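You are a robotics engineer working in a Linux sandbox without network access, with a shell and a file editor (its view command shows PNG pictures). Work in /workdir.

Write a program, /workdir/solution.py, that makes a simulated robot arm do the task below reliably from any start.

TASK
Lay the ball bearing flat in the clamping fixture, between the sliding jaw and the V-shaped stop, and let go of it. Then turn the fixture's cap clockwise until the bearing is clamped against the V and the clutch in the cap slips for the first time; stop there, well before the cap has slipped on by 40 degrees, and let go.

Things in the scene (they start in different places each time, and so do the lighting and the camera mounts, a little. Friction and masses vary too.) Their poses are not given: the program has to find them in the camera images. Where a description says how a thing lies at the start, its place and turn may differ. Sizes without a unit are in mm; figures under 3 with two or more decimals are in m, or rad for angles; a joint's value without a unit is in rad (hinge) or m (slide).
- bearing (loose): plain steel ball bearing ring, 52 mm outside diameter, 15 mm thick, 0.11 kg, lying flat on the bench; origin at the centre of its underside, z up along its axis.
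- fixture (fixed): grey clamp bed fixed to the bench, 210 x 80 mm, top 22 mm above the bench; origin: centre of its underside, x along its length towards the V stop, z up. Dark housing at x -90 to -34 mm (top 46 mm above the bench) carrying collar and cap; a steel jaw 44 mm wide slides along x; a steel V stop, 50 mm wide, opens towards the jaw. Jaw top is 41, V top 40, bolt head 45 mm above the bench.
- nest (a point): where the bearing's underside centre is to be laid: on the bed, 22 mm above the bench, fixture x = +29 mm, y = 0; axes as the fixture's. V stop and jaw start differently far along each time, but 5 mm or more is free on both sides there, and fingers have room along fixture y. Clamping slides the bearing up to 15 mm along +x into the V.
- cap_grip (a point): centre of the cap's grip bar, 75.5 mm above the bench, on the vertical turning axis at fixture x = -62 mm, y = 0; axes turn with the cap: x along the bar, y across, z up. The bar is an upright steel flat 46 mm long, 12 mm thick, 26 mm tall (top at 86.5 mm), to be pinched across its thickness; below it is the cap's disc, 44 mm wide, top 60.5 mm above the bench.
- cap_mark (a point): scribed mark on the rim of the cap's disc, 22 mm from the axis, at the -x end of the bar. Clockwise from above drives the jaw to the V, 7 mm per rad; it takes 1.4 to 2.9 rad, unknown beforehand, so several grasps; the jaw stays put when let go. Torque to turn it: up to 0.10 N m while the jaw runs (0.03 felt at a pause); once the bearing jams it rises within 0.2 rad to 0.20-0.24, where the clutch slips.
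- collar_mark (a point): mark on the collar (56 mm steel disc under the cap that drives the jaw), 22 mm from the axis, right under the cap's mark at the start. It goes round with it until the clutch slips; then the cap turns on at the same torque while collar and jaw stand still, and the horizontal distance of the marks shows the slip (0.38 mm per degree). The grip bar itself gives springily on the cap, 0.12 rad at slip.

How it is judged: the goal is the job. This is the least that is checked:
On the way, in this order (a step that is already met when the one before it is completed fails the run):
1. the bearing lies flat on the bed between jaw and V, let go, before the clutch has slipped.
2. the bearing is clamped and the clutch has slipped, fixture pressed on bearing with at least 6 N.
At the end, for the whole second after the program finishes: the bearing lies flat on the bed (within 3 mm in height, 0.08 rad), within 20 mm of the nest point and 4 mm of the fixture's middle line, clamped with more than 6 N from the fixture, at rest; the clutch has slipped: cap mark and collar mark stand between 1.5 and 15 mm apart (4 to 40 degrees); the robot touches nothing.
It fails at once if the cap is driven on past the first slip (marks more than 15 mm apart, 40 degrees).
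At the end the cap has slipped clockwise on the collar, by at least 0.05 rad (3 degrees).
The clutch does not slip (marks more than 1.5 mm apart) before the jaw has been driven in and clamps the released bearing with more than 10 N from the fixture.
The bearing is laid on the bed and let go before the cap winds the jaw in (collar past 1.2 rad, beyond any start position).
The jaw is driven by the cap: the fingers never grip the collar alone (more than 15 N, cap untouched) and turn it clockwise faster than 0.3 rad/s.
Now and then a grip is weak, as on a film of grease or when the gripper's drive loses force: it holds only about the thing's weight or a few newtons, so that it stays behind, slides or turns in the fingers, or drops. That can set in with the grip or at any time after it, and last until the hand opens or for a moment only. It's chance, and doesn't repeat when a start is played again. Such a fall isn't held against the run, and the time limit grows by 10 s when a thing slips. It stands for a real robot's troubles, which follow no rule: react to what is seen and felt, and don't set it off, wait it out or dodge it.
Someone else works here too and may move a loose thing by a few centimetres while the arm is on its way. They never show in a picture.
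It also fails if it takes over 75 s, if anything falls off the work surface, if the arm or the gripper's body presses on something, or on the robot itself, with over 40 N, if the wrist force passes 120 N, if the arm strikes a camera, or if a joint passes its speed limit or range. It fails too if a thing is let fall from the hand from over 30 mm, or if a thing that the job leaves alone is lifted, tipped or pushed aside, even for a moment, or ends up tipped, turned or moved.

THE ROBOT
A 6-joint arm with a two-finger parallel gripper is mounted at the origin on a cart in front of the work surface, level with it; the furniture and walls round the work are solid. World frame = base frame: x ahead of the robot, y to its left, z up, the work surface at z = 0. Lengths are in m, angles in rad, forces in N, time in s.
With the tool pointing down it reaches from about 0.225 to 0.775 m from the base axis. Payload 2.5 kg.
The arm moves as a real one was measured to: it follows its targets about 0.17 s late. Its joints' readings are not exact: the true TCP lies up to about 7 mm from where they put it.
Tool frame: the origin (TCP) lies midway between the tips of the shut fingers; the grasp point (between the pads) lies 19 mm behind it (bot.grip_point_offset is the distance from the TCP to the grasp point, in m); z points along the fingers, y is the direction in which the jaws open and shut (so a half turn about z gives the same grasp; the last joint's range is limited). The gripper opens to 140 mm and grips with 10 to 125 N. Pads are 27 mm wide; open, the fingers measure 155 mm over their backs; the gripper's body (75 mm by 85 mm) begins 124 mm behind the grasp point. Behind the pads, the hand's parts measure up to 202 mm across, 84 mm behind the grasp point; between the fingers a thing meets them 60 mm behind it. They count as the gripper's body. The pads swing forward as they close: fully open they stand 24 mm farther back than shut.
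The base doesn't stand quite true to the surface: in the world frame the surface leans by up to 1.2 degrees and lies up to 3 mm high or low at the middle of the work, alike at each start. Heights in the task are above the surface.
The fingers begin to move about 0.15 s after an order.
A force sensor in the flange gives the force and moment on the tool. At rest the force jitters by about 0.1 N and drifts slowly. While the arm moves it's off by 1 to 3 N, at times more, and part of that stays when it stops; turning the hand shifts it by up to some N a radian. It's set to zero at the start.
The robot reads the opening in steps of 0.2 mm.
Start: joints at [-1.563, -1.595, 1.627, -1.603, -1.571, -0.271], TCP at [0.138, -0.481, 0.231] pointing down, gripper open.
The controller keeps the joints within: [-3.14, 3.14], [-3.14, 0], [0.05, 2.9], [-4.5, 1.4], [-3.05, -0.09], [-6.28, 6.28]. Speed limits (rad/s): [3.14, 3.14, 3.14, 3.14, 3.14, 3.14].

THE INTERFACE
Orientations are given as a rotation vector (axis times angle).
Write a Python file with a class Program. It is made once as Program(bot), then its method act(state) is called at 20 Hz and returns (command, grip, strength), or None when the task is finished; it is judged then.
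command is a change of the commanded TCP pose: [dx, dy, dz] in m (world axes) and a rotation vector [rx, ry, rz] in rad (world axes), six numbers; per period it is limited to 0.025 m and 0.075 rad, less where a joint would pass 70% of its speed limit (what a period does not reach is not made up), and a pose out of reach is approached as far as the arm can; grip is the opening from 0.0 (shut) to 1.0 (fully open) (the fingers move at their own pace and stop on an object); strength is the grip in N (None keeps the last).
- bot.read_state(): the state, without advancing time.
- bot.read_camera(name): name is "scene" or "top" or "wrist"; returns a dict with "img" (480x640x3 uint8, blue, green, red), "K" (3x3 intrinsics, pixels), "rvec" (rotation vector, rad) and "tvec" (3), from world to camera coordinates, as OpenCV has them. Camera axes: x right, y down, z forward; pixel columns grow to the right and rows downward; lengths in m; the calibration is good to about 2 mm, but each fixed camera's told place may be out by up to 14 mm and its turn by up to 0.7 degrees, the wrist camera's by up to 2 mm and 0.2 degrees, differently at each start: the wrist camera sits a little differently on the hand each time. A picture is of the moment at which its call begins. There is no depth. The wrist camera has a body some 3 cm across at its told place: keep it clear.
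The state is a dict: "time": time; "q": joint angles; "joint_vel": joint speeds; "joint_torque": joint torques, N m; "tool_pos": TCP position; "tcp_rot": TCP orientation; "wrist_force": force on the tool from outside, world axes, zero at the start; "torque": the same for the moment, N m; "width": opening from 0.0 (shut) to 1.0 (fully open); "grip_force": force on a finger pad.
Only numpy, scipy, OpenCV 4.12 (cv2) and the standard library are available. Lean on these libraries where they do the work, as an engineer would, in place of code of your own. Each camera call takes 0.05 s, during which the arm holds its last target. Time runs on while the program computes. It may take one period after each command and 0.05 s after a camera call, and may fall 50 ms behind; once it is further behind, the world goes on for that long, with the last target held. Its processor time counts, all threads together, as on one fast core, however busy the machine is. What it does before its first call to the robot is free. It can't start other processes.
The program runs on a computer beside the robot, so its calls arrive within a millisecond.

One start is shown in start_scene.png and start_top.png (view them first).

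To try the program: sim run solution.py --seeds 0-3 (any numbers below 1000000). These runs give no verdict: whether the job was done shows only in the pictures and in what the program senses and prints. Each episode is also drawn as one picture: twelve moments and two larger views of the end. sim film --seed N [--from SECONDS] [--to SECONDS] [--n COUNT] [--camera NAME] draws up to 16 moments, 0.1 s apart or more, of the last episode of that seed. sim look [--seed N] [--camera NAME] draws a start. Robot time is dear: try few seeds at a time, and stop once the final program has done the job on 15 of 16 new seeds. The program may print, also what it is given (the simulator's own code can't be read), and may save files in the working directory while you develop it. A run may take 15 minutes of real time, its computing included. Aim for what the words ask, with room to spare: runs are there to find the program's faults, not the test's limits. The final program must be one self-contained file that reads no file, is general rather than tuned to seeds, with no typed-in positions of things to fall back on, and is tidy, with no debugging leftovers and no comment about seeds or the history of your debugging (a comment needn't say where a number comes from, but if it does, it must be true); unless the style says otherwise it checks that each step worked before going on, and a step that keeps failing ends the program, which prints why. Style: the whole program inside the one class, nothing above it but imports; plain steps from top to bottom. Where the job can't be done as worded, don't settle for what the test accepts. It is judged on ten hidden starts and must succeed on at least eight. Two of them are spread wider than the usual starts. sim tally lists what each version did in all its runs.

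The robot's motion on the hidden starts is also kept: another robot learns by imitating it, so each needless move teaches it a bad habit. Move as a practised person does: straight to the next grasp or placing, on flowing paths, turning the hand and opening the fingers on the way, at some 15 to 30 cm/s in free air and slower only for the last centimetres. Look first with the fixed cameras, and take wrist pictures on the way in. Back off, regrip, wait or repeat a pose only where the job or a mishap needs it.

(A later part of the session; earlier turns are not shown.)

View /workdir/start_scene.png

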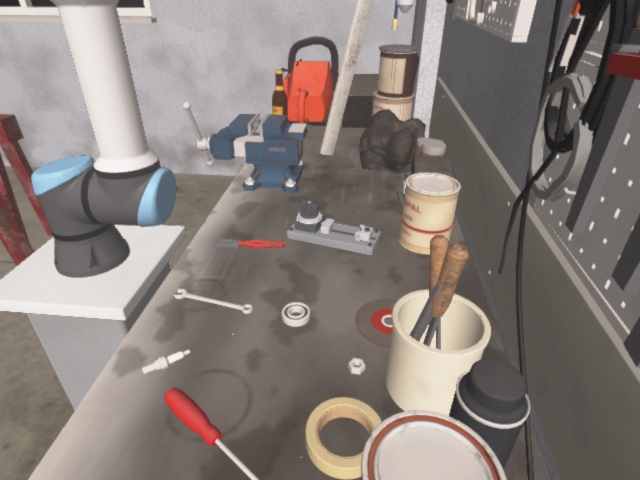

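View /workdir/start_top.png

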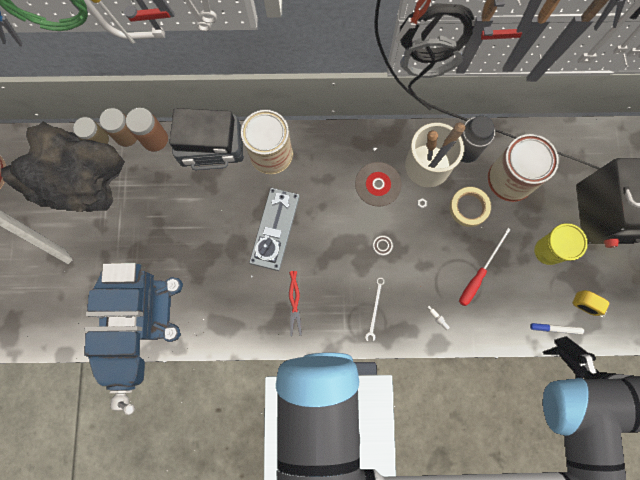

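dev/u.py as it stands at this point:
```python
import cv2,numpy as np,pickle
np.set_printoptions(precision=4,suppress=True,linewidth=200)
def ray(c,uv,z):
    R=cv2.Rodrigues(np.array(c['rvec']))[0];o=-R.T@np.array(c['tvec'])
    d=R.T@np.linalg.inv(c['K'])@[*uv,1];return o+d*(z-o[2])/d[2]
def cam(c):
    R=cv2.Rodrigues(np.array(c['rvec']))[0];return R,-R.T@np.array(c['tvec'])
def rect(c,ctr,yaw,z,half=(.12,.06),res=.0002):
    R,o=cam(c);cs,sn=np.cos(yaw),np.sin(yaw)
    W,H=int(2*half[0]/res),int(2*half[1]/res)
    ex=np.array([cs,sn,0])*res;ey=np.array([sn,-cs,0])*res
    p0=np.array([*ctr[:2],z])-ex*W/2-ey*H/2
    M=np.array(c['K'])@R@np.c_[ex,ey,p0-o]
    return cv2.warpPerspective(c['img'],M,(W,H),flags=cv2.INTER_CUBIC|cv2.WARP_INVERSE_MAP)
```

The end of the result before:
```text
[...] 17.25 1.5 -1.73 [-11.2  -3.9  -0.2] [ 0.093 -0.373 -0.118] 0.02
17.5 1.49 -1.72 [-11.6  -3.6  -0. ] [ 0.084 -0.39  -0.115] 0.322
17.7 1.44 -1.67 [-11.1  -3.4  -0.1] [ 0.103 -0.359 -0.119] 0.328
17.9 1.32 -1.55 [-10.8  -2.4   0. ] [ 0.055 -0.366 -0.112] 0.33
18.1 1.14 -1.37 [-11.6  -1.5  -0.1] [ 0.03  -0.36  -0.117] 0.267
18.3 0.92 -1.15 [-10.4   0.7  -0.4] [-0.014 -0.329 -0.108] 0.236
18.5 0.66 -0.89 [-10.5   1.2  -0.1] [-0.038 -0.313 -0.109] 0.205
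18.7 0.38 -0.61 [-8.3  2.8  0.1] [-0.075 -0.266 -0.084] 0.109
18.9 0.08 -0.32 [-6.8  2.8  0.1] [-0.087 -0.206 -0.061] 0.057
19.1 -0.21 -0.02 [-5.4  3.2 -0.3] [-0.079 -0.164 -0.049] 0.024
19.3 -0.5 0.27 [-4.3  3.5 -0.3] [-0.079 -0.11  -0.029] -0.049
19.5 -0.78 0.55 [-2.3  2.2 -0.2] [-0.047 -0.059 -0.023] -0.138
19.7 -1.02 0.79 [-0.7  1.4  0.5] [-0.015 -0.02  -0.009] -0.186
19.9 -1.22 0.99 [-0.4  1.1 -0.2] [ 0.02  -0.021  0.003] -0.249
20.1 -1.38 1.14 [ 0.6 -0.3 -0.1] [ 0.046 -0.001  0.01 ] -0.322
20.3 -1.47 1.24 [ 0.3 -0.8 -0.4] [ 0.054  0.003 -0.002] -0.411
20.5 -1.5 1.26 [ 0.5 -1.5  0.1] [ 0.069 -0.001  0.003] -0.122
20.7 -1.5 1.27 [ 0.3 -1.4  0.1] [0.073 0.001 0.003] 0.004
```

```bash
cd /workdir; cat > solution.py <<'E'
import cv2
import numpy as np
from scipy.interpolate import BPoly
from scipy.optimize import least_squares
from scipy.spatial.transform import Rotation


class Program:
    """Lays the bearing in the fixture and turns the cap until its clutch slips."""

    PERIOD = 0.05
    STROKE = 0.140                  # full opening of the gripper
    UP = np.array([0.0, 0.0, 1.0])

    # Bearing
    DIAMETER = 0.052
    THICKNESS = 0.015
    SEAL_RADIUS = 0.0191            # middle of the dark seal between its two rings

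    # Fixture, in its own frame
    NEST = np.array([0.029, 0.0, 0.022])
    BOLTS = np.array([[0.097, 0.032, 0.025], [0.097, -0.032, 0.025]])
    RIVET = np.array([-0.062, 0.0, 0.087])      # bright head on top of the grip bar
    BAR = 0.012
    PITCH = 0.007                   # jaw travel per rad of the collar
    JAW_HOME = -0.008               # jaw face when the bar lies along the fixture
    V_BOLT_TO_JAW = 0.0675          # from the V's bolt to the jaw face, bearing clamped

    def __init__(self, bot):
        self.bot = bot
        self.draw_templates()
        self.state = bot.read_state()
        self.aim = np.array(self.state["tool_pos"])         # commanded TCP position
        self.aim_rot = Rotation.from_rotvec(self.state["tcp_rot"])
        self.aim_yaw = self.start_yaw = self.hand_yaw()
        self.opening, self.strength = self.STROKE, 40.0
        self.speed = 0.0
        self.free_forces = []
        self.steps = self.job()

    def act(self, state):
        self.state = state
        try:
            return next(self.steps, None)
        except RuntimeError as reason:
            print("Stopped:", reason)
            return None

    # ------------------------------------------------------------------ the job

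    def job(self):
        self.survey()
        for _ in range(5):
            laid = (yield from self.pick_bearing()) and (yield from self.lay_bearing())
            if laid and (yield from self.reach_cap()):
                break
            yield from self.find_bearing_again()
        else:
            raise RuntimeError("the bearing could not be laid in the fixture")
        yield from self.turn_cap()
        yield from self.let_go()

    def survey(self):
        """Find the fixture and the bearing roughly, with the top camera."""
        picture = self.picture("top")
        middle, reach = np.array([0.5, 0.0, 0.04]), 0.4
        for yaws in (np.arange(-np.pi, np.pi, 0.17), np.arange(-0.15, 0.16, 0.03)):
            base = 0.0 if reach > 0.1 else heading
            score, middle, heading = max(
                (self.match(picture, self.fixture_template, middle, reach, base + yaw) + (base + yaw,)
                 for yaw in yaws), key=lambda found: found[0])
            reach = 0.02
        if score < 0.4:
            raise RuntimeError("the fixture is not to be seen")
        self.fixture, self.heading = middle * [1, 1, 0], heading
        self.rough_heading = heading
        self.bolt_rays, self.jaw_seen, self.v_seen = [], [], []
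        self.bearing = self.spot_bearing(picture)
        if self.bearing is None:
            raise RuntimeError("the bearing is not to be seen")
        self.overview = picture, self.bearing
        self.grasp_yaw = heading
        self.choose_grasp_yaw()

    def pick_bearing(self):
        """Swing down round the bearing, following it with the wrist camera, and grip it."""
        self.opening, self.strength = self.DIAMETER + 0.018, 40.0
        self.bearing_time = -np.inf

        def route():
            grasp = self.bearing - 0.012 * self.UP
            rise = max(0.0, min(0.06, grasp[2] + 0.09 - start[2]))
            return [start + rise * self.UP, grasp + 0.16 * self.UP, grasp + 0.10 * self.UP, grasp], self.grasp_yaw

        for _ in range(4):
            start = self.aim
            if (yield from self.glide(route, self.watch_bearing)):
                break
        else:
            return False
        self.opening = 0.0
        yield from self.wait_for_fingers()
        return abs(self.width() - self.DIAMETER) < 0.005

    def lay_bearing(self):
        """Carry the bearing low over the side of the bed, set it down by feel and let go."""
        start = self.aim
        self.held = self.hand_frame().inv().apply(self.bearing - self.state["tool_pos"])

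        def route():
            hand = Rotation.from_euler("xz", [np.pi, self.heading])
            hover = self.on_fixture(self.NEST) + (self.THICKNESS + 0.002) * self.UP - hand.apply(self.held)
            across = self.on_fixture([0, 1, 0]) - self.fixture
            side = hover + across * np.clip(0.6 * (start - hover) @ across, -0.12, 0.12)
            top = hover[2] + 0.055
            return [[*start[:2], top], [*start[:2], top], [*side[:2], top],
                    [*hover[:2], top], [*hover[:2], top - 0.01], hover], self.heading

        if not (yield from self.glide(route, self.watch_carry, end_speed=0.01)):
            return False
        if not self.bolt_rays:
            raise RuntimeError("the wrist camera does not find the fixture")
        yield from self.touch_down()
        self.opening = self.DIAMETER + 0.016
        yield from self.wait_for_fingers(until=self.DIAMETER + 0.005)
        return True

    def touch_down(self):
        """Creep down until the bed carries the bearing."""
        free, lowest = self.state["wrist_force"][2], self.aim[2] - 0.008
        while self.state["wrist_force"][2] < free + 3.0 and self.aim[2] > lowest:
            yield self.command(self.aim - 0.01 * self.PERIOD * self.UP)
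        yield self.command([*self.aim[:2], self.state["tool_pos"][2]])

    def reach_cap(self):
        """Hop over to the cap, checking on the way that the bearing lies well."""
        start = self.aim
        self.rivet = self.on_fixture(self.RIVET)
        self.bearing_ok = False

        def route():
            grasp = self.rivet - 0.019 * self.UP
            top = self.rivet[2] + 0.04
            bar = self.heading - (np.median(self.jaw_seen) - self.JAW_HOME) / self.PITCH
            return [[*start[:2], top - 0.01], [*start[:2], top], [*start[:2], top], [*grasp[:2], top],
                    [*grasp[:2], top], grasp], bar if self.aim[2] > start[2] + 0.025 else self.aim_yaw

        return (yield from self.glide(route, self.watch_cap, speed=0.2))

    def turn_cap(self):
        to_go = (np.median(self.v_seen) - self.V_BOLT_TO_JAW - np.median(self.jaw_seen)) / self.PITCH
        print("to go", to_go, self.jaw_seen, self.v_seen)
        self.opening, self.strength = 0.0, 40.0
        yield from self.wait_for_fingers()
        first = self.aim_yaw
        while first - self.aim_yaw < to_go + 0.4:
            force = self.side_force()
            yield self.command(self.aim + np.clip(force * 0.00004, -0.0005, 0.0005), self.aim_yaw - 0.8 * self.PERIOD)
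        for _ in range(10):
            yield self.command(self.aim)

    def let_go(self):
        self.opening = self.BAR + 0.025
        yield from self.wait_for_fingers(until=self.BAR + 0.012)
        clear = self.aim + 0.06 * self.UP
        yield from self.glide(lambda: ([clear], self.aim_yaw))

    def find_bearing_again(self):
        raise RuntimeError("lost")
        yield

    # ------------------------------------------------------- looking on the way

    def watch_bearing(self):
        """Follow the bearing; False if it has moved when the fingers are already low."""
        picture = self.picture("wrist")
        self.track_fixture(picture)
        found = self.find_ring(picture, self.bearing, 0.08)
        if found is None:
            return True
        moved = np.linalg.norm((found[0] - self.bearing)[:2]) > 0.008
        self.bearing, self.bearing_time = found[0], self.state["time"]
        height = self.state["tool_pos"][2] - self.bearing[2]
        if height > 0.08:
            self.overview = picture, self.bearing
        if moved or height > 0.08:
            self.choose_grasp_yaw()
        return not (moved and height < 0.08)

    def watch_carry(self):
        """Measure the fixture and the bearing's place in the hand; False if it is gone."""
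        tool, hand = np.array(self.state["tool_pos"]), self.hand_frame()
        picture = self.picture("wrist")
        self.track_fixture(picture)
        found = self.find_ring(picture, tool + hand.apply(self.held), 0.012)
        if found is not None:
            self.held = hand.inv().apply(found[0] - tool)
        return self.width() > self.DIAMETER - 0.012 and self.held[2] < 0.003

    def watch_cap(self):
        picture = self.picture("wrist")
        self.track_fixture(picture)
        found = self.find_ring(picture, self.on_fixture(self.NEST) + self.THICKNESS * self.UP, 0.02)
        score, rivet = self.match(picture, self.rivet_template, self.rivet, 0.006)
        if score > 0.85:
            self.rivet = rivet
        if self.aim[2] > self.rivet[2] - 0.03:
            self.opening = 0.045
        return True

    # ------------------------------------------------------------------- vision

    def draw_templates(self):
        """Grey-level sketches of the things as seen from above, each with its pixel size."""
        def sketch(half, pixel, ground, shapes):
            x, y = np.meshgrid(*(np.arange(-5 * round(h / pixel) - 2, 5 * round(h / pixel) + 3) * pixel / 5
                                 for h in half))
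            image = np.full(x.shape, ground, np.float32)
            for grey, cx, cy, *size in shapes:      # in mm: a radius, or two half sides
                if len(size) == 1:
                    image[np.hypot(x - cx, y - cy) < size[0]] = grey
                else:
                    image[(abs(x - cx) < size[0]) & (abs(y - cy) < size[1])] = grey
            image = cv2.resize(image, None, fx=0.2, fy=0.2, interpolation=cv2.INTER_AREA)
            return cv2.GaussianBlur(image, (0, 0), 0.7), pixel / 1000

        ring = [(220, 0, 0, 26), (90, 0, 0, 21.6), (220, 0, 0, 16.6), (115, 0, 0, 12.5)]
        self.ring_template = sketch((29, 29), 1.25, 115, ring)
        self.fixture_template = sketch((114, 48), 3.0, 115, [
            (165, 0, 0, 105, 40), (110, 45, 0, 58, 5), (215, -13, 0, 9, 22), (215, 79, 0, 11, 18),
            (215, 63, 17, 5, 7), (215, 63, -17, 5, 7), (90, 80, 0, 6), (80, -62, 0, 28, 28),
            (230, -62, 0, 31), (95, -62, 0, 22)])
        self.bed_end_template = sketch((7, 39), 1.0, 170, [
            (105, 0, 0, 6, 5), (100, 0, 32, 5), (100, 0, -32, 5), (55, 0, 32, 2.5), (55, 0, -32, 2.5)])
        self.bolt_template = sketch((6, 6), 0.4, 170, [(100, 0, 0, 5), (55, 0, 0, 2.5)])
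        self.v_bolt_template = sketch((8, 8), 0.5, 215, [(100, 0, 0, 6.5), (55, 0, 0, 3)])
        self.rivet_template = sketch((6.5, 6.5), 0.4, 100, [(220, 0, 0, 4)])
        self.jaw_template = sketch((5, 4), 0.4, 100, [(215, -5, 0, 5, 9)])

    def picture(self, name):
        shot = self.bot.read_camera(name)
        turn = Rotation.from_rotvec(np.ravel(shot["rvec"])).as_matrix()
        return {"colour": shot["img"], "grey": cv2.cvtColor(shot["img"], cv2.COLOR_BGR2GRAY).astype(np.float32),
                "project": np.asarray(shot["K"]) @ turn, "eye": -turn.T @ np.ravel(shot["tvec"])}

    def plan_view(self, picture, centre, half, pixel, yaw=0.0, layer="grey"):
        """The level plane through centre, seen from straight above, and its pixel-to-world map."""
        x, y = Rotation.from_euler("z", yaw).as_matrix().T[:2] * pixel
        to_world = np.column_stack([x, y, centre - half[0] * x - half[1] * y])
        warp = picture["project"] @ (to_world - np.outer(picture["eye"], self.UP))
        size = (2 * half[0] + 1, 2 * half[1] + 1)
        return cv2.warpPerspective(picture[layer], warp, size, flags=cv2.INTER_LINEAR | cv2.WARP_INVERSE_MAP), to_world

    def match(self, picture, template, centre, reach, yaw=0.0):
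        """Score and place of the best match of a template within reach of centre, at its height."""
        image, pixel = template
        half = np.array(image.shape[::-1]) // 2
        view, to_world = self.plan_view(picture, centre, half + int(reach / pixel), pixel, yaw)
        scores = cv2.matchTemplate(view, image, cv2.TM_CCOEFF_NORMED)
        _, score, _, (col, row) = cv2.minMaxLoc(scores[1:-1, 1:-1])
        peak = np.array([col, row]) + 1.0 + half
        for axis, (a, b, c) in enumerate((scores[row + 1, col:col + 3], scores[row:row + 3, col + 1])):
            peak[axis] += np.clip(0.5 * (c - a) / max(2 * b - a - c, 1e-6), -1, 1)
        return score, to_world @ [*peak, 1]

    def spot_bearing(self, picture):
        """The middle of the bearing's top face, anywhere in a fixed camera's picture, or None."""
        score, place = self.match(picture, self.ring_template, np.array([0.5, 0.0, self.THICKNESS]), 0.45)
        return place if score > 0.65 else None

    def find_ring(self, picture, guess, reach):
        """Middle of the bearing's top face and its tilt, from a circle fitted to its seal; or None."""
        score, centre = self.match(picture, self.ring_template, guess, reach)
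        if score < 0.45:
            return None
        pixel, spokes = 0.00025, 48
        view, _ = self.plan_view(picture, centre, (130, 130), pixel)
        polar = cv2.warpPolar(view, (130, spokes), (130, 130), 130, cv2.INTER_LINEAR)
        # Along each spoke the seal is a dark band with a bright ring on either side.
        smooth = cv2.GaussianBlur(polar, (21, 1), 3.5)
        band = smooth[:, 36:76] + smooth[:, 76:116] - 2 * smooth[:, 56:96]
        best = band[:, 1:-1].argmax(axis=1) + 1
        a, b, c = (band[np.arange(spokes), best + k] for k in (-1, 0, 1))
        radius = (56 + best + np.clip(0.5 * (c - a) / np.maximum(2 * b - a - c, 1e-6), -1, 1)) * pixel
        angle = np.arange(spokes) * 2 * np.pi / spokes
        points = centre + radius[:, None] * np.column_stack([np.cos(angle), np.sin(angle), 0 * angle])
        rays = (points - picture["eye"])[b > max(40.0, 0.7 * np.median(b))]
        if len(rays) < 0.6 * spokes:
            return None

        def misfit(circle):
            middle, normal = circle[:3] - picture["eye"], np.array([*circle[3:], 1.0])
            hits = rays * (middle @ normal / (rays @ normal))[:, None]
            return np.r_[np.linalg.norm(hits - middle, axis=1) - self.SEAL_RADIUS, 0.001 * circle[3:]] * 1000

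        fit = least_squares(misfit, [*centre, 0, 0], loss="soft_l1", f_scale=0.15,
                            x_scale=[1, 1, 5, 100, 100], max_nfev=12)
        if np.percentile(abs(fit.fun), 75) > 0.4:
            return None
        return fit.x[:3], np.hypot(*fit.x[3:])

    def track_fixture(self, picture):
        """Refine the fixture's pose from the two bolts at its V end; note the jaw and the V stop."""
        end = self.on_fixture(self.BOLTS.mean(axis=0))
        score, found = self.match(picture, self.bed_end_template, end, 0.045, self.heading)
        if score < 0.55:
            return
        bolts = [self.match(picture, self.bolt_template, self.on_fixture(bolt) + found - end, 0.005)
                 for bolt in self.BOLTS]
        if min(score for score, _ in bolts) < 0.8:
            return
        self.bolt_rays = self.bolt_rays[-3:] + [(picture["eye"], np.array([place for _, place in bolts]))]

        def misfit(pose):
            model = pose[:3] + Rotation.from_euler("z", pose[3]).apply(self.BOLTS)
            return 1000 * np.ravel([
                (model - eye - (seen - eye) * ((model - eye)[:, 2:] / (seen - eye)[:, 2:]))[:, :2] * 0.5 ** age
                for age, (eye, seen) in enumerate(reversed(self.bolt_rays))])

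        pose = least_squares(misfit, [*self.fixture, self.heading], method="lm").x
        self.fixture, self.heading = pose[:3], pose[3]
        for seen, template, place in ((self.jaw_seen, self.jaw_template, [-0.005, 0, 0.041]),
                                      (self.v_seen, self.v_bolt_template, [0.079, 0, 0.045])):
            score, found = self.match(picture, template, self.on_fixture(place), 0.008, self.heading)
            if score > 0.85:
                seen.append(self.in_fixture(found)[0])

    def choose_grasp_yaw(self):
        """Turn the grasp away from the fixture's heading only as far as the things around ask."""
        picture, bearing_then = self.overview
        pixel, half = 0.002, 80
        view, to_world = self.plan_view(picture, self.bearing * [1, 1, 0.3], (half, half), pixel, layer="colour")
        lab = cv2.cvtColor(cv2.GaussianBlur(view, (0, 0), 0.7), cv2.COLOR_BGR2LAB).astype(np.float32)
        unlike = lab - np.median(lab[lab[..., 0] > 50], axis=0)
        bright = cv2.morphologyEx(lab[..., 0], cv2.MORPH_TOPHAT, np.ones((15, 15))) > 38
        things = (bright | (np.hypot(unlike[..., 1], unlike[..., 2]) > 5.5)) & (lab[..., 0] > 50)
        things = cv2.morphologyEx(things.astype(np.uint8), cv2.MORPH_OPEN, np.ones((2, 2)))
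        cv2.circle(things, tuple(np.rint(half + (bearing_then - self.bearing)[:2] / pixel).astype(int)), 16, 0, -1)
        wide = cv2.morphologyEx(things, cv2.MORPH_OPEN, np.ones((9, 9)))
        self.debug = view, things, wide

        yaws = self.heading + np.linspace(-1.6, 1.6, 65)
        cost = 0.3 * abs(yaws - self.heading) + 0.2 * abs(yaws - self.grasp_yaw)
        for mask, spans, wanted, weight in ((things, (0.036, 0.046), 0.012, 4.0), (wide, (0.06, 0.08), 0.012, 1.0)):
            room = cv2.distanceTransform(1 - mask, cv2.DIST_L2, 5) * pixel
            outline = np.array([x + 1j * y * side for x in (-0.014, 0, 0.014) for y in spans for side in (-1, 1)])
            spots = np.exp(1j * yaws)[:, None] * outline / pixel
            least = room[np.rint(half + spots.imag).astype(int), np.rint(half + spots.real).astype(int)].min(axis=1)
            cost += weight * np.clip(1 - least / wanted, 0, 1) ** 2
        self.grasp_yaw = yaws[cost.argmin()]

    def on_fixture(self, point):
        return self.fixture + Rotation.from_euler("z", self.heading).apply(point)

    def in_fixture(self, point):
        return Rotation.from_euler("z", -self.heading).apply(point - self.fixture)

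    # ------------------------------------------------------- moving and feeling

    def glide(self, route, look=None, speed=0.26, end_speed=0.0):
        """Follow a Bezier curve from here, whose further points and final yaw route() keeps up to date.

        look() takes a picture every few periods; the move is given up when it returns False.
        """
        points = np.array([self.aim, *route()[0]])
        knots = np.linspace(0, 1, 80)
        done, tick, spin = 0.0, 0, 0.0
        clock = self.state["time"] - self.PERIOD
        while True:
            if look and tick % 5 == 4 and not look():
                return False
            # The arm holds its target during a picture: the steps before and after share that time.
            now = self.bot.read_state()["time"] + (self.PERIOD / 2 if look and tick % 5 == 3 else 0)
            step, clock, tick = min(now - clock, 0.09), now, tick + 1
            latest, yaw = route()
            drift = latest - points[1:]
            points[1:] += drift * min(1.0, step / 0.15)
            curve = BPoly(points[:, None], [0, 1])
            length = np.r_[0, np.cumsum(np.linalg.norm(np.diff(curve(knots), axis=0), axis=1))]
            along = np.interp(done, knots, length)
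            left, turn = length[-1] - along, yaw - self.aim_yaw
            if left < 1e-5 and abs(turn) < 0.01 and abs(drift[-1]).max() < 0.001:
                self.speed = 0.0
                return True
            self.speed = min(speed, self.speed + 0.7 * step, end_speed + np.sqrt(0.7 * left), 0.015 + 4.0 * left)
            if abs(turn) > 0.1:     # be turned before the last centimetres
                self.speed = min(self.speed, max(left - 0.025, 0.002) / abs(turn))
            spin = np.clip(np.clip(5.0 * turn, -1.0, 1.0), spin - 4.0 * step, spin + 4.0 * step)
            done = np.interp(along + self.speed * step, length, knots)
            yield self.command(curve(done), self.aim_yaw + spin * step)

    def wait_for_fingers(self, until=None):
        """Hold still until the fingers have opened to a width, or have stopped."""
        widths = []
        for _ in range(40):
            yield self.command(self.aim)
            widths.append(self.width())
            if until is not None and widths[-1] > until:
                return
            if until is None and len(widths) > 5 and abs(widths[-1] - widths[-3]) < 0.0005:
                return

    def command(self, position, yaw=None):
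        """One period's order towards a pose with the tool pointing down."""
        move = np.asarray(position) - self.aim
        move *= min(1.0, 0.0245 / max(np.linalg.norm(move), 1e-9))
        self.aim = self.aim + move
        if yaw is not None:
            self.aim_yaw += np.clip(yaw - self.aim_yaw, -0.074, 0.074)
        rot = Rotation.from_euler("xz", [np.pi, self.aim_yaw])
        turn, self.aim_rot = (rot * self.aim_rot.inv()).as_rotvec(), rot
        if self.opening > self.BAR + 0.03 or self.width() > self.BAR + 0.03:
            self.free_forces.append((self.hand_yaw(), complex(*self.state["wrist_force"][:2])))
        return np.r_[move, turn], self.opening / self.STROKE, self.strength

    def side_force(self):
        """Level force on the tool, less the sensor's offset, which turns with the hand."""
        yaws, forces = np.array(self.free_forces).T
        swing = np.exp(1j * yaws) - np.exp(1j * self.start_yaw)
        offset = np.vdot(swing, forces) / (np.vdot(swing, swing) + 1.0)
        force = complex(*self.state["wrist_force"][:2]) - offset * (np.exp(1j * self.hand_yaw()) - np.exp(1j * self.start_yaw))
        return np.array([force.real, force.imag, 0.0])

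    def hand_frame(self):
        return Rotation.from_rotvec(self.state["tcp_rot"])

    def hand_yaw(self):
        x, y, _ = self.hand_frame().apply([1, 0, 0])
        return np.arctan2(y, x)

    def width(self):
        return self.state["width"] * self.STROKE
E
cat > dev/off.py <<'E'
import sys;sys.path.insert(0,'/workdir');sys.path.insert(0,'/workdir/dev')
from u import *
import solution,time
class Bot:
    def __init__(s,st): s.st=st;s.c=None
    def read_state(s): return s.st
    def read_camera(s,n): return s.c
P,L=pickle.load(open('/workdir/data/explore.pkl','rb'))
def mk():
    b=Bot(L[0][0]);return b,solution.Program(b)
E
cat > dev/t1.py <<'E'
from off import *
cv2.setNumThreads(1)
out=[]
for i in range(40):
    b,p=mk();b.c=dict(P[0]);b.c['img']=cv2.imread(f'data/looks/{i}.png')
    sc=[];m=p.match
    def mm(*a):
        r=m(*a);sc.append(r[0]);return r
    p.match=mm
    t=time.time();p.survey();t=time.time()-t
    print(i,round(t,2),p.fixture,round(p.heading,2),p.bearing,round(p.grasp_yaw-p.heading,2),np.sort(sc[:37])[-4:],round(max(sc[37:-1]),2),round(sc[-1],2))
    v,th,w=p.debug;v=v.copy();v[th>0]=v[th>0]//2+np.array([0,100,0],np.uint8);v[w>0]=v[w>0]//2+np.array([120,0,0],np.uint8)
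    v=cv2.resize(v,None,fx=1.5,fy=1.5)
    for s in(-1,1):
        q=np.array([-14+35j*s,14+35j*s,14+46j*s,-14+46j*s])*np.exp(1j*p.grasp_yaw)*.75
        cv2.polylines(v,[np.rint(np.c_[q.real,q.imag]+120).astype(np.int32)],True,(0,0,255))
    out.append(v)
cv2.imwrite('m.png',np.vstack([np.hstack(out[i*8:i*8+8]) for i in range(5)]))
b,p=mk();b.c=P[0];p.survey()
for i,c in enumerate(P):
    if c['name']!='wrist':continue
    b.c=c;pic=p.picture('wrist');t=time.time();r=p.find_ring(pic,p.bearing,.08);t1=time.time();p.track_fixture(pic)
    print(i,r,round(t1-t,3),round(time.time()-t1,3),p.fixture,round(p.heading,4),np.array(p.jaw_seen[-1:]),np.array(p.v_seen[-1:]),p.match(pic,p.rivet_template,p.on_fixture(p.RIVET),.006),p.on_fixture(p.RIVET))
E
python3 dev/t1.py
```

View /workdir/m.png

```text
0 0.31 [0.5427 0.0178 0.    ] -0.42 [ 0.5038 -0.2551  0.015 ] 0.0 [0.4634 0.5242 0.5407 0.7817] 0.8 0.96
1 0.22 [0.5447 0.0733 0.    ] 0.37 [ 0.5309 -0.0625  0.015 ] -0.65 [0.4531 0.4653 0.5956 0.6954] 0.8 0.92
2 0.24 [0.6169 0.0669 0.    ] -0.31 [ 0.441  -0.2578  0.015 ] 0.05 [0.4336 0.4617 0.5845 0.604 ] 0.72 0.94
3 0.23 [0.5563 0.1697 0.    ] 0.06 [ 0.5423 -0.2469  0.015 ] 0.0 [0.4586 0.4687 0.5526 0.7247] 0.76 0.92
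4 0.25 [0.5328 0.0522 0.    ] -0.28 [ 0.4333 -0.131   0.015 ] 0.0 [0.4588 0.4721 0.565  0.728 ] 0.78 0.92
5 0.24 [0.5484 0.1485 0.    ] -0.16 [ 0.531  -0.2407  0.015 ] 0.0 [0.443  0.49   0.5634 0.6257] 0.72 0.89
6 0.23 [0.548  0.1002 0.    ] -0.16 [ 0.4373 -0.2652  0.015 ] 0.05 [0.4658 0.499  0.5969 0.6906] 0.8 0.94
7 0.24 [0.5657 0.1864 0.    ] -0.22 [ 0.5256 -0.2034  0.015 ] 0.0 [0.4868 0.5112 0.5321 0.7564] 0.78 0.92
8 0.22 [0.5506 0.2676 0.    ] 0.29 [ 0.429  -0.2643  0.015 ] 0.0 [0.4506 0.5084 0.5333 0.7034] 0.74 0.92
9 0.24 [0.5673 0.1294 0.    ] 0.12 [ 0.3912 -0.2321  0.015 ] 0.0 [0.474  0.4742 0.5317 0.7154] 0.76 0.91
10 0.27 [0.5773 0.0666 0.    ] -0.19 [ 0.4903 -0.0433  0.015 ] 0.0 [0.4757 0.4768 0.5653 0.667 ] 0.75 0.91
11 0.27 [0.5924 0.0331 0.    ] -0.42 [ 0.4046 -0.2257  0.015 ] 0.0 [0.4681 0.5293 0.5449 0.7446] 0.76 0.92
12 0.27 [0.585  0.0559 0.    ] -0.28 [ 0.4635 -0.183   0.015 ] 0.0 [0.4676 0.4854 0.5915 0.7107] 0.76 0.9
13 0.24 [0.5884 0.04   0.    ] -0.19 [ 0.579  -0.1825  0.015 ] 0.0 [0.4911 0.495  0.569  0.7203] 0.79 0.95
14 0.19 [0.5968 0.0158 0.    ] 0.29 [ 0.5584 -0.2447  0.015 ] 0.5 [0.4493 0.4598 0.5134 0.7113] 0.75 0.93
15 0.21 [0.4937 0.1112 0.    ] -0.45 [ 0.478 -0.12   0.015] 0.0 [0.498  0.5049 0.6146 0.7819] 0.81 0.93
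16 0.24 [0.6202 0.0039 0.    ] -0.16 [ 0.4327 -0.1873  0.015 ] 0.0 [0.4404 0.4771 0.5882 0.589 ] 0.74 0.92
17 0.26 [0.5648 0.0991 0.    ] -0.11 [ 0.4545 -0.118   0.015 ] 0.0 [0.4597 0.4608 0.5329 0.7491] 0.77 0.91
18 0.26 [0.5211 0.2111 0.    ] -0.42 [ 0.4816 -0.2544  0.015 ] 0.0 [0.4769 0.4819 0.5846 0.7274] 0.74 0.9
19 0.22 [0.5326 0.2064 0.    ] -0.39 [ 0.4427 -0.2072  0.015 ] 0.0 [0.4983 0.5006 0.5134 0.7046] 0.72 0.91
20 0.22 [0.5518 0.163  0.    ] 0.03 [ 0.4272 -0.1909  0.015 ] 0.0 [0.4601 0.5151 0.6476 0.6592] 0.78 0.91
21 0.22 [0.5108 0.0616 0.    ] -0.36 [ 0.5557 -0.2238  0.015 ] -0.1 [0.479  0.51   0.5624 0.6961] 0.77 0.89
22 0.23 [0.5668 0.0435 0.    ] 0.09 [ 0.5073 -0.1609  0.015 ] 0.0 [0.464  0.5017 0.5045 0.7507] 0.78 0.9
23 0.23 [0.4514 0.2516 0.    ] -0.28 [ 0.5546 -0.0988  0.015 ] 0.0 [0.4902 0.5313 0.6071 0.7621] 0.79 0.89
24 0.23 [0.6091 0.0414 0.    ] -0.02 [ 0.5676 -0.2265  0.015 ] 0.0 [0.4591 0.4634 0.5811 0.6718] 0.78 0.95
25 0.24 [0.5565 0.1216 0.    ] -0.05 [ 0.4925 -0.2199  0.015 ] 0.0 [0.4857 0.4967 0.5006 0.71  ] 0.75 0.93
26 0.22 [0.565  0.0698 0.    ] 0.12 [ 0.4153 -0.1912  0.015 ] 0.0 [0.4729 0.5024 0.5314 0.7666] 0.79 0.94
27 0.23 [0.5133 0.1668 0.    ] -0.14 [ 0.4439 -0.2066  0.015 ] 0.0 [0.4464 0.4714 0.6058 0.6861] 0.78 0.91
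28 0.21 [0.5919 0.0951 0.    ] -0.34 [ 0.5117 -0.2876  0.015 ] 0.0 [0.4696 0.4878 0.62   0.6205] 0.75 0.93
29 0.23 [0.6033 0.0355 0.    ] -0.22 [ 0.4138 -0.1836  0.015 ] 0.0 [0.4695 0.5156 0.5287 0.7081] 0.72 0.93
30 0.22 [0.6469 0.0114 0.    ] 0.06 [ 0.4771 -0.3089  0.015 ] 0.0 [0.4463 0.4579 0.5217 0.6857] 0.73 0.92
31 0.23 [0.5379 0.0422 0.    ] 0.03 [ 0.5522 -0.0874  0.015 ] 0.0 [0.4644 0.4768 0.5721 0.7163] 0.77 0.9
32 0.23 [0.598  0.0414 0.    ] -0.08 [ 0.4829 -0.191   0.015 ] 0.0 [0.4224 0.4786 0.5088 0.7353] 0.75 0.93
33 0.22 [0.5266 0.1469 0.    ] -0.33 [ 0.4147 -0.2252  0.015 ] 0.0 [0.4365 0.4961 0.6113 0.6113] 0.73 0.92
34 0.23 [0.5418 0.1529 0.    ] 0.12 [ 0.4446 -0.101   0.015 ] 0.0 [0.5011 0.5015 0.5625 0.7509] 0.81 0.93
35 0.23 [0.5188 0.1926 0.    ] 0.37 [ 0.5893 -0.2317  0.015 ] 0.35 [0.44   0.4696 0.5671 0.669 ] 0.76 0.91
36 0.23 [0.4966 0.1904 0.    ] -0.17 [ 0.4108 -0.2003  0.015 ] 0.0 [0.4585 0.4787 0.6275 0.6295] 0.75 0.92
37 0.25 [0.5106 0.0109 0.    ] 0.18 [ 0.3816 -0.1839  0.015 ] 0.0 [0.4302 0.4349 0.5991 0.606 ] 0.76 0.93
38 0.25 [0.5508 0.1656 0.    ] -0.02 [ 0.4241 -0.1804  0.015 ] 0.0 [0.424  0.4907 0.5438 0.6565] 0.75 0.93
39 0.26 [0.5791 0.2072 0.    ] -0.25 [ 0.4953 -0.1436  0.015 ] 0.0 [0.4803 0.4977 0.5685 0.7414] 0.76 0.92
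2 None 0.002 0.001 [0.5427 0.0178 0.    ] -0.4216 [] [] (0.0, array([0.4805, 0.0376, 0.087 ])) [0.4861 0.0432 0.087 ]
3 None 0.001 0.001 [0.5427 0.0178 0.    ] -0.4216 [] [] (0.0, array([0.4805, 0.0376, 0.087 ])) [0.4861 0.0432 0.087 ]
4 (array([ 0.4999, -0.255 ,  0.0171]), np.float64(0.019590809302512002)) 0.009 0.001 [0.5427 0.0178 0.    ] -0.4216 [] [] (0.0, array([0.4805, 0.0376, 0.087 ])) [0.4861 0.0432 0.087 ]
5 (array([ 0.5003, -0.2554,  0.0182]), np.float64(0.017435547047715914)) 0.009 0.001 [0.5427 0.0178 0.    ] -0.4216 [] [] (0.0, array([0.4805, 0.0376, 0.087 ])) [0.4861 0.0432 0.087 ]
6 (array([ 0.5006, -0.2556,  0.0186]), np.float64(0.018661674631523628)) 0.009 0.001 [0.5427 0.0178 0.    ] -0.4216 [] [] (0.0, array([0.4805, 0.0376, 0.087 ])) [0.4861 0.0432 0.087 ]
7 (array([ 0.5007, -0.2556,  0.0187]), np.float64(0.017196555275218066)) 0.01 0.001 [0.5427 0.0178 0.    ] -0.4216 [] [] (0.0, array([0.4805, 0.0376, 0.087 ])) [0.4861 0.0432 0.087 ]
8 (array([ 0.5007, -0.2556,  0.0186]), np.float64(0.012051566383796402)) 0.009 0.001 [0.5427 0.0178 0.    ] -0.4216 [] [] (0.0, array([0.4805, 0.0376, 0.087 ])) [0.4861 0.0432 0.087 ]
9 (array([ 0.5007, -0.2554,  0.0194]), np.float64(0.017391801325235393)) 0.009 0.001 [0.5427 0.0178 0.    ] -0.4216 [] [] (0.0, array([0.4805, 0.0376, 0.087 ])) [0.4861 0.0432 0.087 ]
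10 (array([ 0.5006, -0.2554,  0.0198]), np.float64(0.023548853132992577)) 0.009 0.001 [0.5427 0.0178 0.    ] -0.4216 [] [] (0.0, array([0.4805, 0.0376, 0.087 ])) [0.4861 0.0432 0.087 ]
11 (array([ 0.5011, -0.2554,  0.0196]), np.float64(0.02564755579802581)) 0.009 0.001 [0.5427 0.0178 0.    ] -0.4216 [] [] (0.0, array([0.4805, 0.0376, 0.087 ])) [0.4861 0.0432 0.087 ]
12 (array([ 0.5013, -0.2553,  0.0195]), np.float64(0.021911157148847626)) 0.009 0.001 [0.5427 0.0178 0.    ] -0.4216 [] [] (0.0, array([0.4805, 0.0376, 0.087 ])) [0.4861 0.0432 0.087 ]
13 (array([ 0.5017, -0.255 ,  0.0193]), np.float64(0.021956159285992427)) 0.009 0.006 [ 0.5387  0.0245 -0.0101] -0.3824 [-0.0072] [0.081] (0.9757203459739685, array([0.4757, 0.0509, 0.0769])) [0.4812 0.0476 0.0769]
14 (array([ 0.5022, -0.2547,  0.019 ]), np.float64(0.020526568879318453)) 0.009 0.007 [ 0.5373  0.0214 -0.0045] -0.3826 [-0.0056] [0.0813] (0.43743273615837097, array([0.4842, 0.0403, 0.0825])) [0.4798 0.0446 0.0825]
15 None 0.002 0.006 [ 0.5373  0.0207 -0.0041] -0.3824 [-0.0056] [0.0812] (0.808505654335022, array([0.4763, 0.0443, 0.0829])) [0.4798 0.0438 0.0829]
16 None 0.001 0.006 [ 0.5377  0.0207 -0.006 ] -0.382 [-0.0062] [0.0811] (0.8936038613319397, array([0.4762, 0.0456, 0.081 ])) [0.4802 0.0438 0.081 ]
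17 None 0.001 0.006 [ 0.538   0.0207 -0.0075] -0.382 [-0.0067] [0.081] (0.89103102684021, array([0.4758, 0.0461, 0.0795])) [0.4805 0.0438 0.0795]
20 None 0.001 0.006 [ 0.5376  0.0207 -0.0061] -0.3824 [-0.0068] [0.0809] (0.9836351871490479, array([0.4751, 0.0464, 0.0809])) [0.4801 0.0439 0.0809]
21 None 0.001 0.001 [ 0.5376  0.0207 -0.0061] -0.3824 [-0.0068] [0.0809] (0.9798651933670044, array([0.4779, 0.0452, 0.0809])) [0.4801 0.0439 0.0809]
22 None 0.001 0.001 [ 0.5376  0.0207 -0.0061] -0.3824 [-0.0068] [0.0809] (0.9873917102813721, array([0.4778, 0.0454, 0.0809])) [0.4801 0.0439 0.0809]
25 None 0.001 0.007 [0.5357 0.0188 0.0052] -0.3766 [-0.0039] [0.0806] (0.9816296100616455, array([0.4795, 0.0431, 0.0922])) [0.4781 0.0416 0.0922]
26 None 0.001 0.001 [0.5357 0.0188 0.0052] -0.3766 [-0.0039] [0.0806] (0.9776198267936707, array([0.4786, 0.0439, 0.0922])) [0.4781 0.0416 0.0922]
```

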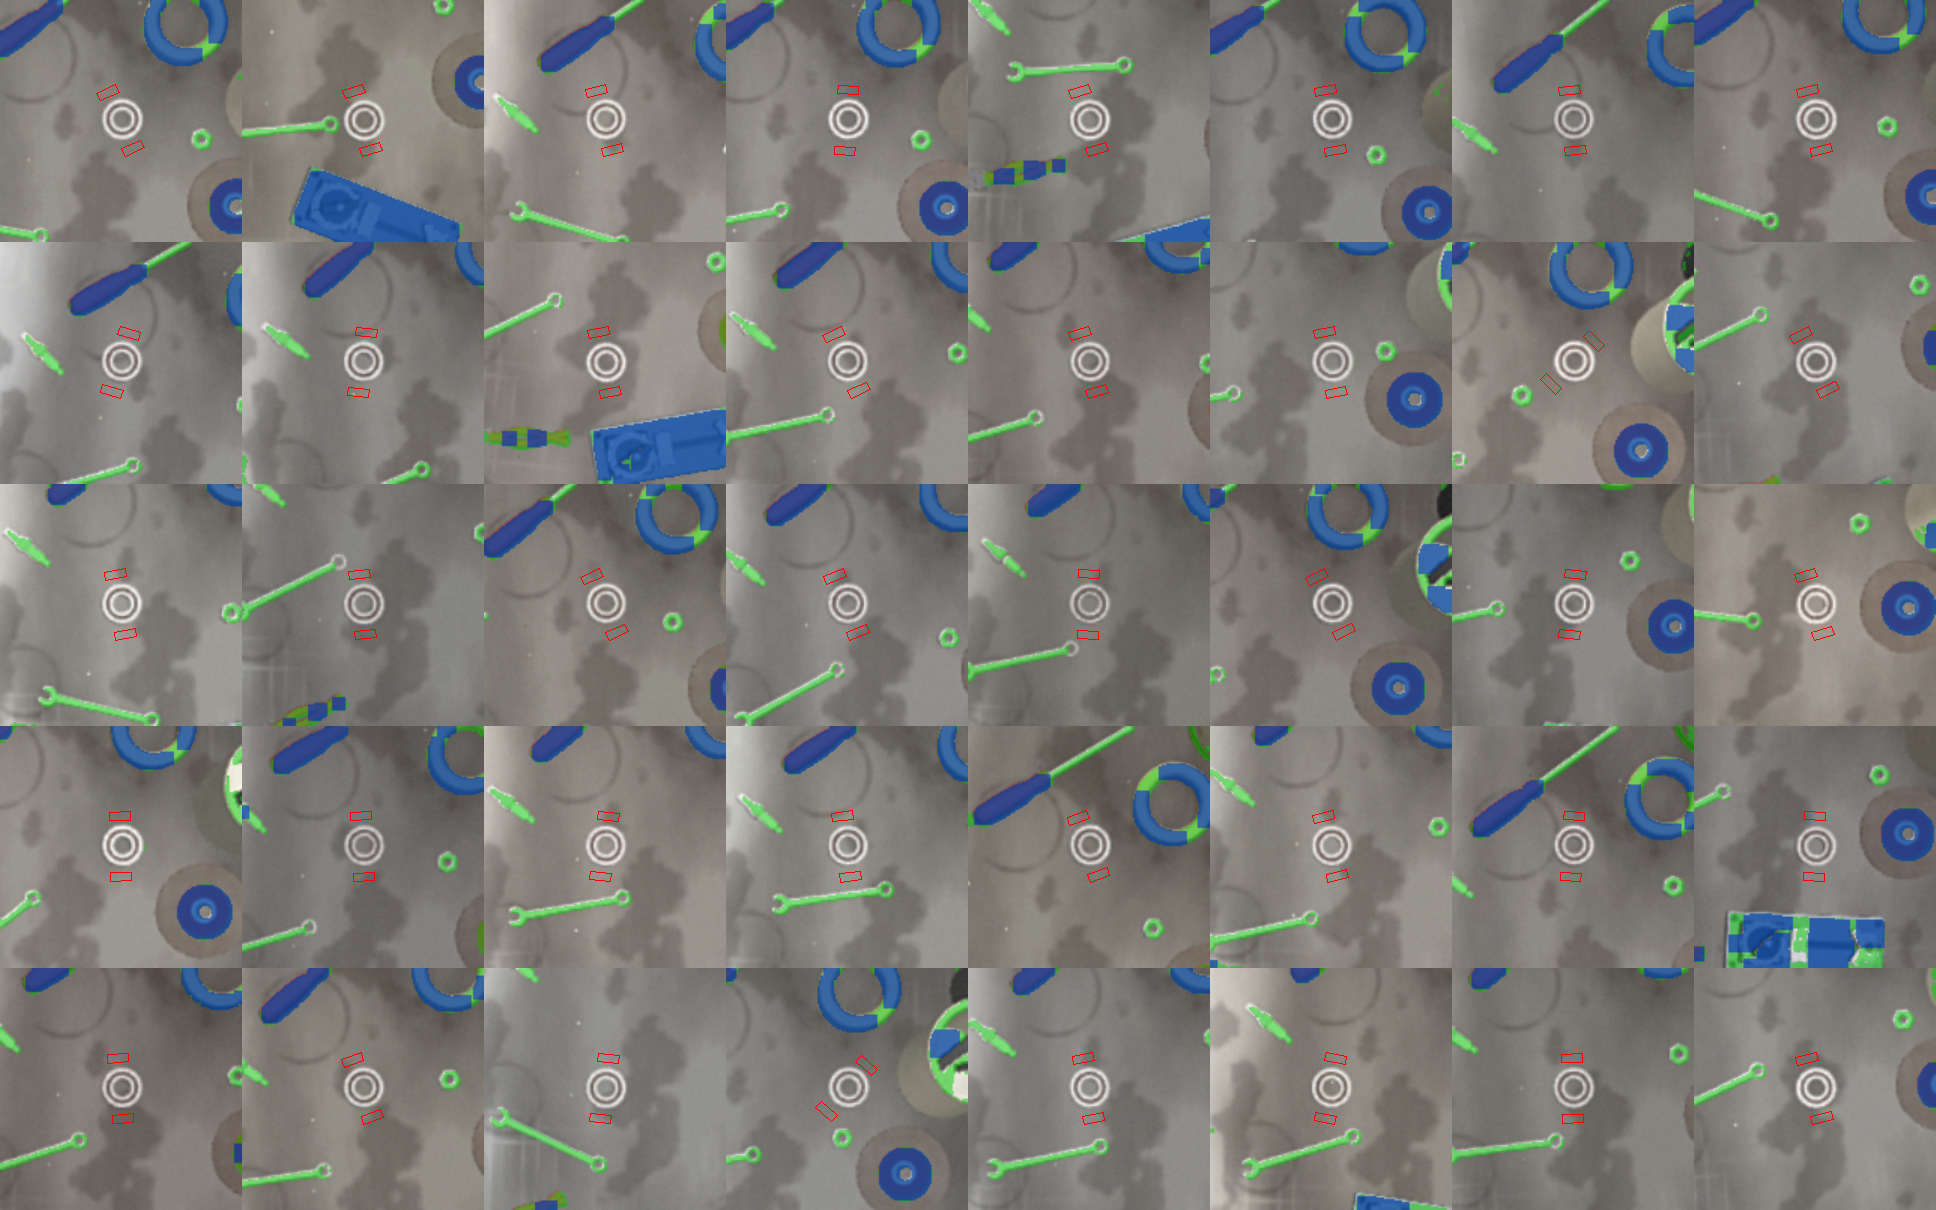

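```bash
cd /workdir; cat > dev/t2.py <<'E'
from off import *
from scipy.optimize import least_squares
from scipy.spatial.transform import Rotation as Ro
b,p=mk();b.c=P[0];p.survey()
pts={'fl':([0.638,0.0133,0.027],p.bolt_template),'fr':([0.6144,-0.0449,0.0275],p.bolt_template),'vb':([.612,-.0099,.0465],p.v_bolt_template),'br':([.4357,.027,.0266],p.bolt_template),'bl':([.4594,.0843,.027],p.bolt_template),'dot':([.478,.0441,.0868],p.rivet_template),'ring':([.5009,-.2556,.0163],p.ring_template)}
obs=[]
for i,c in enumerate(P):
    if c['name']!='wrist':continue
    b.c=c;pic=p.picture('wrist')
    for k,(n,(x,t)) in enumerate(pts.items()):
        s,q=p.match(pic,t,np.array(x),.006)
        if s>.85:
            uv=pic['project']@(q-pic['eye']);uv=uv[:2]/uv[2];obs.append((i,k,uv));print(i,n,round(s,2),uv.round(1),((q-x)*1e3).round(1))
def res(v,m):
    X=v[:21].reshape(7,3);o=[]
    for i,k,uv in obs:
        R,e=cam(P[i]);x=Ro.from_rotvec(v[24:27]).apply(R@(X[k]-e))+v[21:24];x=x[:2]/x[2];x=x*(1+v[27]*m[0]+v[28]*m[1]*(x@x))
        K=P[i]['K'];o+=list(x*K[0][0]+[K[0][2],K[1][2]]-uv)
    return np.r_[o,v[21:24]/.004,v[24:27]/.008,v[27:]*.01]
for m in((0,0),(1,0),(0,1),(1,1)):
    r=least_squares(res,np.r_[np.ravel([x for x,_ in pts.values()]),np.zeros(8)],args=(m,),x_scale='jac',loss='soft_l1',f_scale=.3)
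    X=r.x[:21].reshape(7,3);print(m,r.fun.std(),r.x[21:],X[:,2],[round(1e3*np.linalg.norm((X[a]-X[c])[:2]),1) for a,c in((0,1),(3,4),(0,4),(1,3))],np.linalg.norm((X[5]-X[:2].mean(0))[:2]))
E
python3 dev/t2.py
```

```text
4 ring 0.95 [ 45.7 133.5] [-0.7  0.9  0. ]
5 ring 0.96 [178.4 106.2] [-0.2  0.6  0. ]
6 ring 0.98 [261.7 120.9] [-0.1  0.2  0. ]
7 br 0.88 [ 12.3 323. ] [-1.2 -3.9  0. ]
7 ring 0.99 [272.1 124.5] [-0.1  0.2  0. ]
8 br 0.88 [ 12.3 323. ] [-1.2 -3.9  0. ]
8 ring 0.99 [272.1 124.6] [-0.1  0.2  0. ]
9 ring 0.95 [274.8 167.7] [-0.3  0.5  0. ]
10 ring 0.93 [263.  176.8] [-0.4  0.7  0. ]
11 fr 0.9 [ 11.5 100.7] [-1.6 -1.4  0. ]
11 br 0.86 [ 51.7 355.1] [-0.6 -3.2  0. ]
11 ring 0.99 [351.1 132.1] [0.2 0.1 0. ]
12 fr 0.91 [33.7 97. ] [-1.4 -1.1  0. ]
12 ring 0.98 [373.3 128.4] [0.3 0.  0. ]
13 fl 0.89 [35.7 83.1] [-1.1 -1.2  0. ]
13 fr 0.95 [125.3  81.4] [-0.7 -0.6  0. ]
13 vb 0.94 [ 69.4 104. ] [-1.2 -1.4  0. ]
13 dot 0.97 [ 63.8 334.8] [-0.5 -0.2  0. ]
13 ring 0.95 [464.  113.7] [ 0.6 -0.2  0. ]
14 fl 0.95 [145.   63.9] [-0.5 -0.7  0. ]
14 fr 0.97 [235.8  62.2] [-0.2 -0.2  0. ]
14 vb 0.97 [184.4  84.2] [-0.7 -0.7  0. ]
14 ring 0.97 [572.9  95.6] [ 1.  -0.3  0. ]
15 fl 0.97 [207.   52.8] [-0.2 -0.5  0. ]
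15 fr 0.98 [298.5  51.1] [ 0.1 -0.1  0. ]
15 vb 0.98 [249.7  72.7] [-0.4 -0.4  0. ]
16 fl 0.96 [210.7  52.2] [-0.2 -0.5  0. ]
16 fr 0.98 [302.2  50.3] [ 0.1 -0.   0. ]
16 vb 0.98 [253.5  72.1] [-0.4 -0.3  0. ]
16 dot 0.89 [255.  305.2] [-0.2 -0.1  0. ]
17 fl 0.96 [210.8  52.1] [-0.2 -0.5  0. ]
17 fr 0.98 [302.2  50.3] [ 0.1 -0.   0. ]
17 vb 0.98 [253.5  72.1] [-0.4 -0.3  0. ]
17 dot 0.89 [255.  305.2] [-0.2 -0.1  0. ]
20 fl 0.97 [194.1  52.8] [-0.4 -0.4  0. ]
20 fr 0.98 [304.8  50.6] [-0.1  0.   0. ]
20 vb 0.97 [245.5  77.1] [-0.6 -0.3  0. ]
20 dot 0.99 [246.7 364.5] [-0.5  0.2  0. ]
21 br 0.9 [317.5 227.5] [ 0.4 -0.1  0. ]
21 bl 0.87 [228.1 228.5] [ 0.3 -0.2  0. ]
21 dot 0.99 [257.8 192.1] [0.3 0.1 0. ]
22 br 0.88 [317.  235.1] [ 0.4 -0.1  0. ]
22 dot 0.98 [251.1 198.4] [0.2 0.2 0. ]
25 fr 0.86 [585.3 341.9] [ 2.  -2.3  0. ]
25 vb 0.87 [598.5 302.2] [ 1.  -1.9  0. ]
25 bl 0.98 [341.1 163.8] [ 1.2 -1.5  0. ]
25 dot 0.99 [388.1 248.9] [ 2.1 -2.4  0. ]
26 fr 0.88 [12.8 93.7] [2.2 1.1 0. ]
26 br 0.98 [303.4 230.3] [1.5 0.8 0. ]
26 dot 0.98 [215.5 281.2] [1.8 1.6 0. ]
(0, 0) 0.31272057695221084 [-0.0012  0.0024  0.0002  0.0015  0.004  -0.0044  0.      0.    ] [0.0249 0.0262 0.0442 0.0226 0.0225 0.087  0.0161] [np.float64(62.9), np.float64(62.6), np.float64(193.2), np.float64(193.2)] 0.16001282874863804
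(1, 0) 0.29393467888327635 [-0.0009  0.0021  0.0002  0.0018  0.0034 -0.0045 -0.0063  0.    ] [0.0268 0.0283 0.0462 0.025  0.0245 0.0888 0.0184] [np.float64(62.9), np.float64(62.6), np.float64(193.2), np.float64(193.2)] 0.16004079229761714
(0, 1) 0.3186602026706143 [-0.001   0.0023  0.0002  0.0012  0.0037 -0.0042  0.     -0.0035] [0.0255 0.0266 0.0446 0.0231 0.0228 0.0872 0.0165] [np.float64(62.8), np.float64(62.5), np.float64(193.1), np.float64(193.2)] 0.1599917667846272
(1, 1) 0.30196199792096867 [-0.0009  0.002   0.0002  0.0014  0.0033 -0.0043 -0.0048 -0.0027] [0.0269 0.0281 0.046  0.0248 0.0243 0.0886 0.0181] [np.float64(62.8), np.float64(62.6), np.float64(193.1), np.float64(193.1)] 0.1600252649137032
```

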